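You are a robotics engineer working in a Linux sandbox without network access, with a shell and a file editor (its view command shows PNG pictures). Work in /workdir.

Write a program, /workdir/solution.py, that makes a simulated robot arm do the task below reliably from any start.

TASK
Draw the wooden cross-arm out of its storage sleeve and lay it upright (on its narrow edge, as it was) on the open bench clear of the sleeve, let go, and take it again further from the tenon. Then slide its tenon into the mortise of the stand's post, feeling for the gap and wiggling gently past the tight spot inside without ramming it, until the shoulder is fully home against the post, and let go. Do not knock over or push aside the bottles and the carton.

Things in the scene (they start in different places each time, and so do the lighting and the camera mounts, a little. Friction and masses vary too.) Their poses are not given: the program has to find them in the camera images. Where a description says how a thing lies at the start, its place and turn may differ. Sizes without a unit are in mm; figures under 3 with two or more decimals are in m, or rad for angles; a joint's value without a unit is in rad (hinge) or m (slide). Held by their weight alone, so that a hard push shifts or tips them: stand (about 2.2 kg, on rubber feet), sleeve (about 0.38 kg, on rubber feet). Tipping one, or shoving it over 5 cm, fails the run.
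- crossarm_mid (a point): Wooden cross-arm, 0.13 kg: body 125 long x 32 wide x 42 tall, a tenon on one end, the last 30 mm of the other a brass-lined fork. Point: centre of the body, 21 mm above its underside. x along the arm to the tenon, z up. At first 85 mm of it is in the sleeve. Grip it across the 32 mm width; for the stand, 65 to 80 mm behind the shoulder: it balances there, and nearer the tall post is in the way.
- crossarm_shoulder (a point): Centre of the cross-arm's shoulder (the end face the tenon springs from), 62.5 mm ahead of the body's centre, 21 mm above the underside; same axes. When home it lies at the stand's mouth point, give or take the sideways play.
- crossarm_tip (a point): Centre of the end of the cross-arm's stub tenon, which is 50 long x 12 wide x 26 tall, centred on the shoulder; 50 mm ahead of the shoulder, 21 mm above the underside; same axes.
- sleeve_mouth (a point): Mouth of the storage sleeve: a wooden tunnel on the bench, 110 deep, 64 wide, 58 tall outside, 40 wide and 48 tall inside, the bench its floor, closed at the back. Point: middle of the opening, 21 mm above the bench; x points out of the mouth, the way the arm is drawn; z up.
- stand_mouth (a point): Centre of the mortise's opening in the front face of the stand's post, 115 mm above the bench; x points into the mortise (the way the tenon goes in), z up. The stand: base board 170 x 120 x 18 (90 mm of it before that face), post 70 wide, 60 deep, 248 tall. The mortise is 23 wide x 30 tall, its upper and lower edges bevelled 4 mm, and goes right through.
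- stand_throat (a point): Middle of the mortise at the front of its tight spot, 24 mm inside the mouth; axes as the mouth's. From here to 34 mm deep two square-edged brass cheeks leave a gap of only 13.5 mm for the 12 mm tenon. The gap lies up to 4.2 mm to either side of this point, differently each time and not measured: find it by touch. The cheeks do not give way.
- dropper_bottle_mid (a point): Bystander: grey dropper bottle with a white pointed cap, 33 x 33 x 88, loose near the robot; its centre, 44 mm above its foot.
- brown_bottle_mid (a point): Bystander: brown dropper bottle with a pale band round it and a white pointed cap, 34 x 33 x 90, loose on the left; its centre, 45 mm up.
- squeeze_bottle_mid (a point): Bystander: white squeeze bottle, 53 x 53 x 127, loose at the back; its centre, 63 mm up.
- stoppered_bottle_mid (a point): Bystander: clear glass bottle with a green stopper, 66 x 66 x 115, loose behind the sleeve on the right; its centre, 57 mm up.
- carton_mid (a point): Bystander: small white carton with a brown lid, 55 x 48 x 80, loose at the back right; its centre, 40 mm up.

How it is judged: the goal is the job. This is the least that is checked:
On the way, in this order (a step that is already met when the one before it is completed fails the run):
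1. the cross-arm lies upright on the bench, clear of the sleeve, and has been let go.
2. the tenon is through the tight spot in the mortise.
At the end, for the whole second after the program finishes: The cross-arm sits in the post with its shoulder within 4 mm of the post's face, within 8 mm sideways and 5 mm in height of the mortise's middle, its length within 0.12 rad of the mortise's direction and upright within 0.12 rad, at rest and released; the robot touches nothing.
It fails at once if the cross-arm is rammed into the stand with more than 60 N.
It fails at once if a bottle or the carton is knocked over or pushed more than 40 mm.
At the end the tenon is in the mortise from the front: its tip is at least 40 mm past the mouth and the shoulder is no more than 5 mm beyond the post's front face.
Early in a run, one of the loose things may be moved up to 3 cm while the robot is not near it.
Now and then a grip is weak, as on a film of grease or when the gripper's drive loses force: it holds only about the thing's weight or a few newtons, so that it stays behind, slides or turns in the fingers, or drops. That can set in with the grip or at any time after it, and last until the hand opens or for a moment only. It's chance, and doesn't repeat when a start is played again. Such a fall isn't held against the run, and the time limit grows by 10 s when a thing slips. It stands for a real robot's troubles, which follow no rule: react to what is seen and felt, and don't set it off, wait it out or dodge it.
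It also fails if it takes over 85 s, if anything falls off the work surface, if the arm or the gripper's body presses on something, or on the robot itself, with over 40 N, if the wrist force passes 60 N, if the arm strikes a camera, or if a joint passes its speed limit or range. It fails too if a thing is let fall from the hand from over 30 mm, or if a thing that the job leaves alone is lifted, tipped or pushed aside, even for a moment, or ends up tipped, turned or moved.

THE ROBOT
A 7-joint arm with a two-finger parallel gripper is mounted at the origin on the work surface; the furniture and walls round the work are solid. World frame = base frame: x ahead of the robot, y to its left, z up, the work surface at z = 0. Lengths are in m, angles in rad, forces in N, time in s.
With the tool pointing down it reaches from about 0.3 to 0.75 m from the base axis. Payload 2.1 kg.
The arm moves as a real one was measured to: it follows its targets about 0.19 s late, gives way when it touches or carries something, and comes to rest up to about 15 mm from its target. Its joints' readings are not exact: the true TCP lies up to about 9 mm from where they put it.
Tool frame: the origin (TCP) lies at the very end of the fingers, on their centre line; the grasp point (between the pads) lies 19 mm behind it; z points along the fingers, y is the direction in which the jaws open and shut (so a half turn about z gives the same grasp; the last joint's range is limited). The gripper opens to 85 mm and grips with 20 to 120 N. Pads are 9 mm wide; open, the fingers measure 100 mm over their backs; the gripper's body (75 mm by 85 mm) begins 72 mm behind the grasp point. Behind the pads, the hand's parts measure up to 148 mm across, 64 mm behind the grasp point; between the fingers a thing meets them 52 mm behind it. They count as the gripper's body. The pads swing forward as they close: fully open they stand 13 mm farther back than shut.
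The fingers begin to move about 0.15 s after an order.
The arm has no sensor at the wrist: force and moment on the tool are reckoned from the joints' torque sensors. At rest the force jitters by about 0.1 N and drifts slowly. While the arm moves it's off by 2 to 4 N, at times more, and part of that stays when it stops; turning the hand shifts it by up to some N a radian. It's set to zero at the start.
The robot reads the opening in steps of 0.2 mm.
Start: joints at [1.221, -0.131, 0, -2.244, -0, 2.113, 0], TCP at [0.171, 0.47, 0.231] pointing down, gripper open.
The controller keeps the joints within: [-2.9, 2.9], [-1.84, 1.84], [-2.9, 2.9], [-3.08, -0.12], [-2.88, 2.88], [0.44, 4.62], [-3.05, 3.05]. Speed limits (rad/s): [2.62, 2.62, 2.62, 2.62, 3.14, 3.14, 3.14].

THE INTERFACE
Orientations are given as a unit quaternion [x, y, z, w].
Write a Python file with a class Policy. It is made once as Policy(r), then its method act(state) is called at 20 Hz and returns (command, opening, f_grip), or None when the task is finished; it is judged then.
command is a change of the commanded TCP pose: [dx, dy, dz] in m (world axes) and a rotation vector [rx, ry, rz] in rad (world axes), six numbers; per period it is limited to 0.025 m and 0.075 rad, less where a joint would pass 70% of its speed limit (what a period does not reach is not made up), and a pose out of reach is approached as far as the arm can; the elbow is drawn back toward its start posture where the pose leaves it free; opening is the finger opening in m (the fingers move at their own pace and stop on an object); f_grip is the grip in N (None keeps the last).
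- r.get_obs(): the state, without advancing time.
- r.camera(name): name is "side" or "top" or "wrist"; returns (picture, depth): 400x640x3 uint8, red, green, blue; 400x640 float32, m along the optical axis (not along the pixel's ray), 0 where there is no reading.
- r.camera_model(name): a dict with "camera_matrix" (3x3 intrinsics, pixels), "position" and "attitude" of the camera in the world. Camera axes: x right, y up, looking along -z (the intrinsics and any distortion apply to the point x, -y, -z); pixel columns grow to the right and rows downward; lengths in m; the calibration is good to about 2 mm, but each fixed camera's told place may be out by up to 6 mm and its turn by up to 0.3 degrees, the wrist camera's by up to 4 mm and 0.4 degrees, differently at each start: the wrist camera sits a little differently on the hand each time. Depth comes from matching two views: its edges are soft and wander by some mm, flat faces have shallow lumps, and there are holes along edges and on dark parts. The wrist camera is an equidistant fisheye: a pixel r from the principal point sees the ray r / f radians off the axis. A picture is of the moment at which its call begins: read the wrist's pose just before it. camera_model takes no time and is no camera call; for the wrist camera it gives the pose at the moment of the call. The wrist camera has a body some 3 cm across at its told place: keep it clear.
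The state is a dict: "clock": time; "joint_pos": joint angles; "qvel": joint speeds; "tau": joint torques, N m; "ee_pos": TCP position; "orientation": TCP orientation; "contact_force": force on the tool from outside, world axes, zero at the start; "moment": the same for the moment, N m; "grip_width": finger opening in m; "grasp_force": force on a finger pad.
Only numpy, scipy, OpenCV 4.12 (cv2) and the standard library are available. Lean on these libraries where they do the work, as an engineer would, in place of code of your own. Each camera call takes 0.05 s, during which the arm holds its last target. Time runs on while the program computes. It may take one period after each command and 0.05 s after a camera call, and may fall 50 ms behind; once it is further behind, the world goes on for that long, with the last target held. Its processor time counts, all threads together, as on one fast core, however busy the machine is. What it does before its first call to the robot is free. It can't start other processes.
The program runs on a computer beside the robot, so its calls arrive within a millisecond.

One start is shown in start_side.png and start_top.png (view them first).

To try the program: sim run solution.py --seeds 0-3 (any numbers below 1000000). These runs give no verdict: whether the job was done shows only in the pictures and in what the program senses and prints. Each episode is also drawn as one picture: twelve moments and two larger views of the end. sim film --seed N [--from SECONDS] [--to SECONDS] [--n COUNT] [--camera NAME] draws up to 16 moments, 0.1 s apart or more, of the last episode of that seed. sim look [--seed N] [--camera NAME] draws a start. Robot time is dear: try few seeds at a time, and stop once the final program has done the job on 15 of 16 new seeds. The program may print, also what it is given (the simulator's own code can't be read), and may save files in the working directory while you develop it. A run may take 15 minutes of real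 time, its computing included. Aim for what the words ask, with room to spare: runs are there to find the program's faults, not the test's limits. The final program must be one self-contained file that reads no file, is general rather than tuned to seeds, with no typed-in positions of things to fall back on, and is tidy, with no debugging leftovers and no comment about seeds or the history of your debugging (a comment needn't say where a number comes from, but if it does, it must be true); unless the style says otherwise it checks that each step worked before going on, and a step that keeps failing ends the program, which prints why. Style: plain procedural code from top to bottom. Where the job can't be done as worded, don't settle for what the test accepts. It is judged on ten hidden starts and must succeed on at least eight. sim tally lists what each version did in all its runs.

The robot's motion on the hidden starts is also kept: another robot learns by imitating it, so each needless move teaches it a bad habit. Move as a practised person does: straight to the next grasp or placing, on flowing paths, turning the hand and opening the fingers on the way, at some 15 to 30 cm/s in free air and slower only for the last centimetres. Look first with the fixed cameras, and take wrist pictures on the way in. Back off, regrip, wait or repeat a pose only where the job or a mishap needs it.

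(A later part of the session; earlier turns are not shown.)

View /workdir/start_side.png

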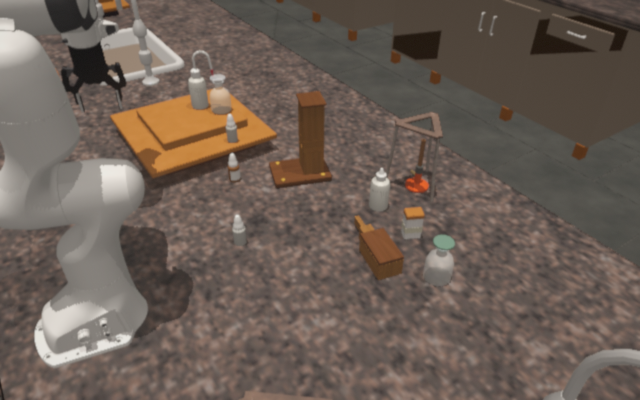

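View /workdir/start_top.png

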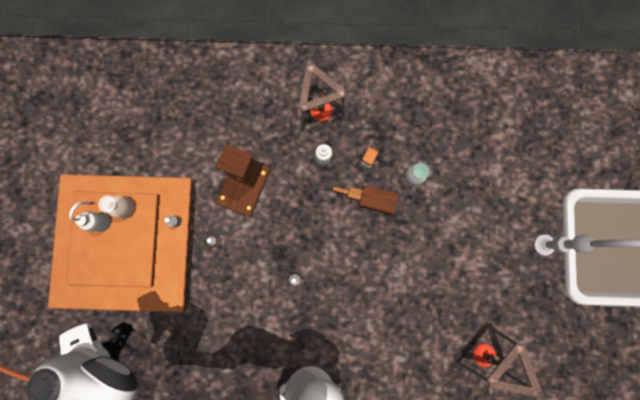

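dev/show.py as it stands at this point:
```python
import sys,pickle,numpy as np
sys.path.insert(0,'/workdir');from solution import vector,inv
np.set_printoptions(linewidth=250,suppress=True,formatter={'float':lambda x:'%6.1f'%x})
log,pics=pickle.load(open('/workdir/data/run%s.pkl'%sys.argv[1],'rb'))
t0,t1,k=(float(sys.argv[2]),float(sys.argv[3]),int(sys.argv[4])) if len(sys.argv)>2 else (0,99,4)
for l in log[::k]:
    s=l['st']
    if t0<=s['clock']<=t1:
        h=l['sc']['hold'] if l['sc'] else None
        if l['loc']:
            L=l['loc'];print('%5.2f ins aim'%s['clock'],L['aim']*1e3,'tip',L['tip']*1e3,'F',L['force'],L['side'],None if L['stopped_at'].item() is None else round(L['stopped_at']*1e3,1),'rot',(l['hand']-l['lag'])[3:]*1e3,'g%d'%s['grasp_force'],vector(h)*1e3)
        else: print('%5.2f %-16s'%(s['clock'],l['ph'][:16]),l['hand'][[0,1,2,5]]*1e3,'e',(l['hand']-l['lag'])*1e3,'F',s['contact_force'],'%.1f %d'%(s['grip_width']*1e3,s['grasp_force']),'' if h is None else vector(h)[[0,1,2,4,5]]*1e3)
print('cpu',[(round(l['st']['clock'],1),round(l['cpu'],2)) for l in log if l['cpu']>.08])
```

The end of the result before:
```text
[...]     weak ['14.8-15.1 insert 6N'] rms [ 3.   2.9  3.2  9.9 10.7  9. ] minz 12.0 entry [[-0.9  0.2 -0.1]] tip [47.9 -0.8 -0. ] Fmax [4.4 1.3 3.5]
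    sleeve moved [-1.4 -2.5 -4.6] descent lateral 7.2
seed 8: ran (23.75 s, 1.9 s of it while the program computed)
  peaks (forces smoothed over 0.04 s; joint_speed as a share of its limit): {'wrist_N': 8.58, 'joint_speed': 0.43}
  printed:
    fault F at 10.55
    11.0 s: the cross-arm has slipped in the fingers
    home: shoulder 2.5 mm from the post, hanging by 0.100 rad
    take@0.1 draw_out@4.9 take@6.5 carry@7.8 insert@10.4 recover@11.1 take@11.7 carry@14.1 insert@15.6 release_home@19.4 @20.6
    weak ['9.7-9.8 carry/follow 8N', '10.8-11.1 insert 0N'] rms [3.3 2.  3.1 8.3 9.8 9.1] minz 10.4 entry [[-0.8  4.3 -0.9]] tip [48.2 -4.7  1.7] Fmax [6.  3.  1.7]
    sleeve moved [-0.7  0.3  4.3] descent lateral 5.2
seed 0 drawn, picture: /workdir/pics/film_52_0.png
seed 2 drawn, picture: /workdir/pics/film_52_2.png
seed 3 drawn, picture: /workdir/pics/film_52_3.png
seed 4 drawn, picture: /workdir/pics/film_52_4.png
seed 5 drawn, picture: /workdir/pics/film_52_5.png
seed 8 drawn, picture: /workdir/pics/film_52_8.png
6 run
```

```bash
cd /workdir/dev; python3 show.py 4 8.5 13 2; python3 show.py 3 9.8 11 2; python3 v.py 3 9.7 11.5; cp ../pics/o.png ../pics/o3.png; python3 v.py 4 8.5 12.6
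```

View /workdir/pics/o3.png

View /workdir/pics/o.png

```text
 8.50 take             [ 513.0 -204.8   13.8 1327.7] e [  -0.3    3.1    3.0  -15.3   -0.6   -7.7] F [   2.0    2.2   -0.9] 37.5 0 
 8.65 carry/follow     [ 513.8 -205.3   14.9 1330.0] e [   0.5    2.5    4.1  -13.1   -1.4   -5.4] F [   2.5    1.3   -2.2] 29.0 98 [  70.3    0.9    5.8    4.2   -1.8]
 8.75 carry/follow     [ 513.6 -205.4   14.8 1331.7] e [   0.3    2.4    4.1  -10.7   -1.7   -3.7] F [   2.2    1.3   -1.8] 29.0 99 [  70.3    0.9    5.8    4.2   -1.8]
 8.85 carry/follow     [ 512.3 -205.6   15.3 1335.9] e [  -1.0    2.1    2.8   -2.6   -0.7    1.3] F [   1.8    0.4   -3.0] 31.2 24 [  70.3    0.9    5.8    4.2   -1.8]
 9.00 carry/follow     [ 512.4 -204.1   22.3 1320.0] e [  -0.9    0.8   -4.6    6.5   -2.5   -0.1] F [   2.0    0.2   -3.3] 31.3 18 [  70.2    0.8    6.0    6.3   -0.6]
 9.10 carry/follow     [ 513.5 -200.9   32.5 1291.9] e [   0.3   -1.4   -5.9    8.0   -4.4   -0.2] F [   1.6   -0.6   -1.5] 31.3 14 [  70.2    0.8    6.0    6.3   -0.6]
 9.30 recover/let_go   [ 518.6 -181.6   59.5 1172.6] e [   5.6   -3.0    0.2    4.0   -5.8  -10.4] F [   0.8   -0.6    0.2] 7.3 0 
 9.40 recover/let_go   [ 520.3 -167.4   70.8 1129.6] e [   7.4   -4.1    2.4    0.5   -6.7   26.3] F [   0.7    2.1    1.3] 0.0 0 
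 9.50 recover/let_go   [ 520.1 -158.5   75.6 1104.1] e [   7.2   -3.8    2.9   -1.8   -7.4   45.4] F [   0.9    1.3    1.6] 5.9 0 
 9.60 recover/let_go   [ 517.7 -155.1   74.6 1083.9] e [   4.8   -0.4    1.9    2.2   -5.6   25.3] F [   1.6    0.4    0.9] 21.0 0 
 9.70 recover/let_go   [ 514.6 -154.4   72.3 1069.5] e [   1.7    0.3   -0.4    7.8   -3.0   10.8] F [   1.9    0.5    0.6] 35.9 0 
 9.85 recover          [ 512.1 -153.9   70.6 1060.1] e [  -0.8    0.8   -2.1   12.5    0.1    1.4] F [   2.1    0.1    0.3] 58.4 0 
10.00 take/follow      [ 512.0 -154.1   70.5 1057.6] e [  -0.9    0.6   -2.2   12.3    1.4   -1.1] F [   2.1   -0.0    0.3] 66.0 0 
10.10 take/follow      [ 512.3 -154.6   71.4 1059.6] e [  -0.6    0.1   -1.3   10.3    2.7    1.0] F [   2.1    0.6   -0.8] 66.0 0 
10.25 take/follow      [ 515.4 -157.1   81.3 1067.1] e [   2.7   -1.0   -0.8   -4.0    3.4    2.5] F [   1.3    1.2   -0.3] 66.0 0 
10.35 take/follow      [ 516.2 -160.4   90.2 1078.2] e [   3.8   -0.5   -1.0  -10.2    2.3   -2.4] F [   0.7    1.1    0.5] 66.0 0 
10.45 take/follow      [ 515.2 -165.6   96.4 1100.8] e [   3.3   -0.5    0.5  -13.1    1.8   -1.5] F [   0.0    1.1    1.2] 66.0 0 
10.60 take/follow      [ 511.8 -177.5   97.9 1149.8] e [   0.9   -0.9    0.4  -13.9    0.3   -2.1] F [   0.6    1.5    0.7] 66.0 0 
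10.70 take/follow      [ 508.0 -185.7   96.0 1175.1] e [  -2.0    0.2    1.1   -9.2   -0.4  -15.8] F [   1.0    1.0    0.4] 66.0 0 
10.85 take/follow      [ 502.3 -194.7   87.2 1206.3] e [  -6.8    0.0    1.0    1.9    1.7  -21.0] F [   0.2    0.6    1.0] 66.0 0 
10.95 take/follow      [ 500.8 -197.5   76.9 1218.5] e [  -8.0    0.3    0.2    6.9    3.7  -21.0] F [   1.0    1.5    0.5] 66.0 0 
11.05 take/follow      [ 500.8 -197.8   65.7 1226.7] e [  -7.9    0.8   -2.0    9.5    5.7  -15.7] F [   1.3    1.0    0.7] 66.0 0 
11.20 take/follow      [ 501.8 -197.0   49.4 1234.2] e [  -7.0    1.4   -4.4   10.2    9.4   -7.9] F [   1.2    1.0    0.6] 66.0 0 
11.30 take/follow      [ 501.9 -196.5   39.7 1236.2] e [  -6.9    1.8   -4.6   10.9   11.1   -5.9] F [   0.3    1.4    0.6] 66.0 0 
11.45 take/follow      [ 502.0 -196.9   27.1 1236.9] e [  -7.0    1.3   -3.7   10.2   12.3   -4.6] F [   0.7    1.8    0.9] 66.0 0 
11.55 take/follow      [ 501.8 -197.2   19.9 1237.3] e [  -7.3    1.0   -1.8    9.7   12.1   -3.7] F [   0.7    1.3    0.0] 66.0 0 
11.65 take/follow      [ 501.9 -197.2   14.8 1237.9] e [  -7.3    0.9   -0.6    9.3   11.6   -3.0] F [   1.3    1.5   -0.5] 66.0 0 
11.80 take/follow      [ 503.4 -197.6   12.7 1238.4] e [  -5.9    0.5    1.7    8.2   10.5   -2.7] F [   1.7    1.5   -0.1] 66.0 0 
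11.90 take/follow      [ 505.0 -198.1   13.6 1238.0] e [  -4.3   -0.1    2.8    5.4   10.0   -3.1] F [   1.7    1.1    0.1] 66.0 0 
12.05 take/follow      [ 507.0 -198.8   14.9 1237.9] e [  -2.4   -0.7    4.1    1.7    8.5   -2.1] F [   1.8    1.2   -0.0] 66.0 0 
12.15 take/follow      [ 507.5 -198.6   14.9 1238.2] e [  -1.9   -0.7    4.1    1.2    7.1   -1.0] F [   1.8    1.3   -0.2] 66.0 0 
12.30 take             [ 507.9 -197.9   14.1 1240.1] e [  -1.6    0.1    3.2    2.2    5.0    0.5] F [   2.1    1.3   -0.2] 66.0 0 
12.40 take             [ 508.0 -197.7   13.2 1241.2] e [  -1.5    0.3    2.4    3.1    4.1    0.3] F [   2.1    1.6    0.2] 60.0 0 
12.50 take             [ 508.3 -197.9   12.5 1241.4] e [  -1.3    0.2    1.7    3.1    3.2   -0.0] F [   2.1    1.6   -0.0] 45.1 0 
12.60 take             [ 509.1 -198.3   12.4 1241.2] e [  -0.4   -0.2    1.5    1.0    2.6   -0.2] F [  -5.7    4.9   14.9] 30.6 47 
12.75 carry/follow     [ 510.3 -198.6   12.9 1240.9] e [   0.7   -0.6    2.0   -1.2    1.2   -0.5] F [   1.4    1.9    1.9] 29.2 99 [  73.4    0.9    7.8    2.0   -1.3]
12.85 carry/follow     [ 510.4 -198.6   12.9 1240.9] e [   0.8   -0.6    2.1   -1.4    1.0   -0.5] F [   1.6    1.6   -0.7] 29.2 99 [  73.4    0.9    7.8    2.0   -1.3]
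13.00 carry/follow     [ 511.9 -198.6   16.3 1235.8] e [   2.4   -1.9   -4.5   -5.0    0.5    1.4] F [   1.7    1.1   -2.2] 29.2 99 [  73.4    0.8    8.1   -0.9   -2.1]
cpu [(0.1, 0.08), (9.3, 0.1)]
 9.85 carry/follow     [ 526.1 -112.7   79.8 1119.1] e [   5.0    2.7   -1.6   14.4   -4.9   -1.4] F [  -0.5   -0.4   -3.1] 28.9 98 [  72.0    0.6    8.9   -1.0   -8.2]
 9.95 carry/follow     [ 525.1  -93.6   83.5 1048.3] e [   4.6    3.3   -2.6   14.7   -4.3    7.6] F [   0.2   -0.8   -1.5] 28.9 98 [  72.0    0.6    8.9   -1.0   -8.2]
10.10 carry/follow     [ 523.6  -65.7   88.1  925.2] e [   4.1    4.1   -3.8   17.8   -1.1   -0.2] F [   0.5   -0.7   -3.4] 28.9 98 [  71.9    0.6    8.6    2.0   -8.0]
10.20 carry/follow     [ 523.1  -46.8   91.9  850.1] e [   4.4    1.9   -3.9   18.4    0.6   12.4] F [  -0.1   -1.4   -1.5] 39.7 0 [  71.9    0.6    8.6    2.0   -8.0]
10.30 carry/follow     [ 523.1  -28.3   96.4  770.8] e [   5.1    1.7   -2.4   17.5   -0.0    9.2] F [  -0.4   -2.3   -1.4] 40.0 0 [  71.9    0.6    8.6    2.0   -8.0]
10.50 recover/let_go   [ 521.4   11.8  102.2  620.6] e [   4.7    2.1   -1.1   18.9    2.5   15.2] F [  -1.2    0.0   -0.4] 34.0 0 
10.60 recover/let_go   [ 520.5   24.5  103.3  587.1] e [   4.3   -1.2   -1.3   18.6    2.8   42.8] F [  -0.6    0.7   -1.4] 19.2 0 
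10.70 recover/let_go   [ 519.9   28.9  103.3  562.6] e [   3.9   -0.1   -1.6   18.1    3.8   31.0] F [   0.0   -0.7   -1.9] 32.5 0 
10.80 recover          [ 519.5   29.1  103.0  544.6] e [   3.5    0.0   -1.9   17.3    5.2   13.0] F [   0.1   -1.6   -1.7] 47.6 0 
10.95                  [ 518.7   28.6  102.2  531.5] e [   2.7   -0.5   -2.7   15.9    8.1   -0.1] F [   0.0   -1.2   -1.6] 65.8 0 
cpu [(0.1, 0.09), (10.4, 0.1)]
Traceback (most recent call last):
  File "/workdir/dev/v.py", line 22, in <module>
    for x,y,r,h in sc.bystanders:
        ^^^^^^^
ValueError: too many values to unpack (expected 4)
Traceback (most recent call last):
  File "/workdir/dev/v.py", line 22, in <module>
    for x,y,r,h in sc.bystanders:
        ^^^^^^^
ValueError: too many values to unpack (expected 4)
```

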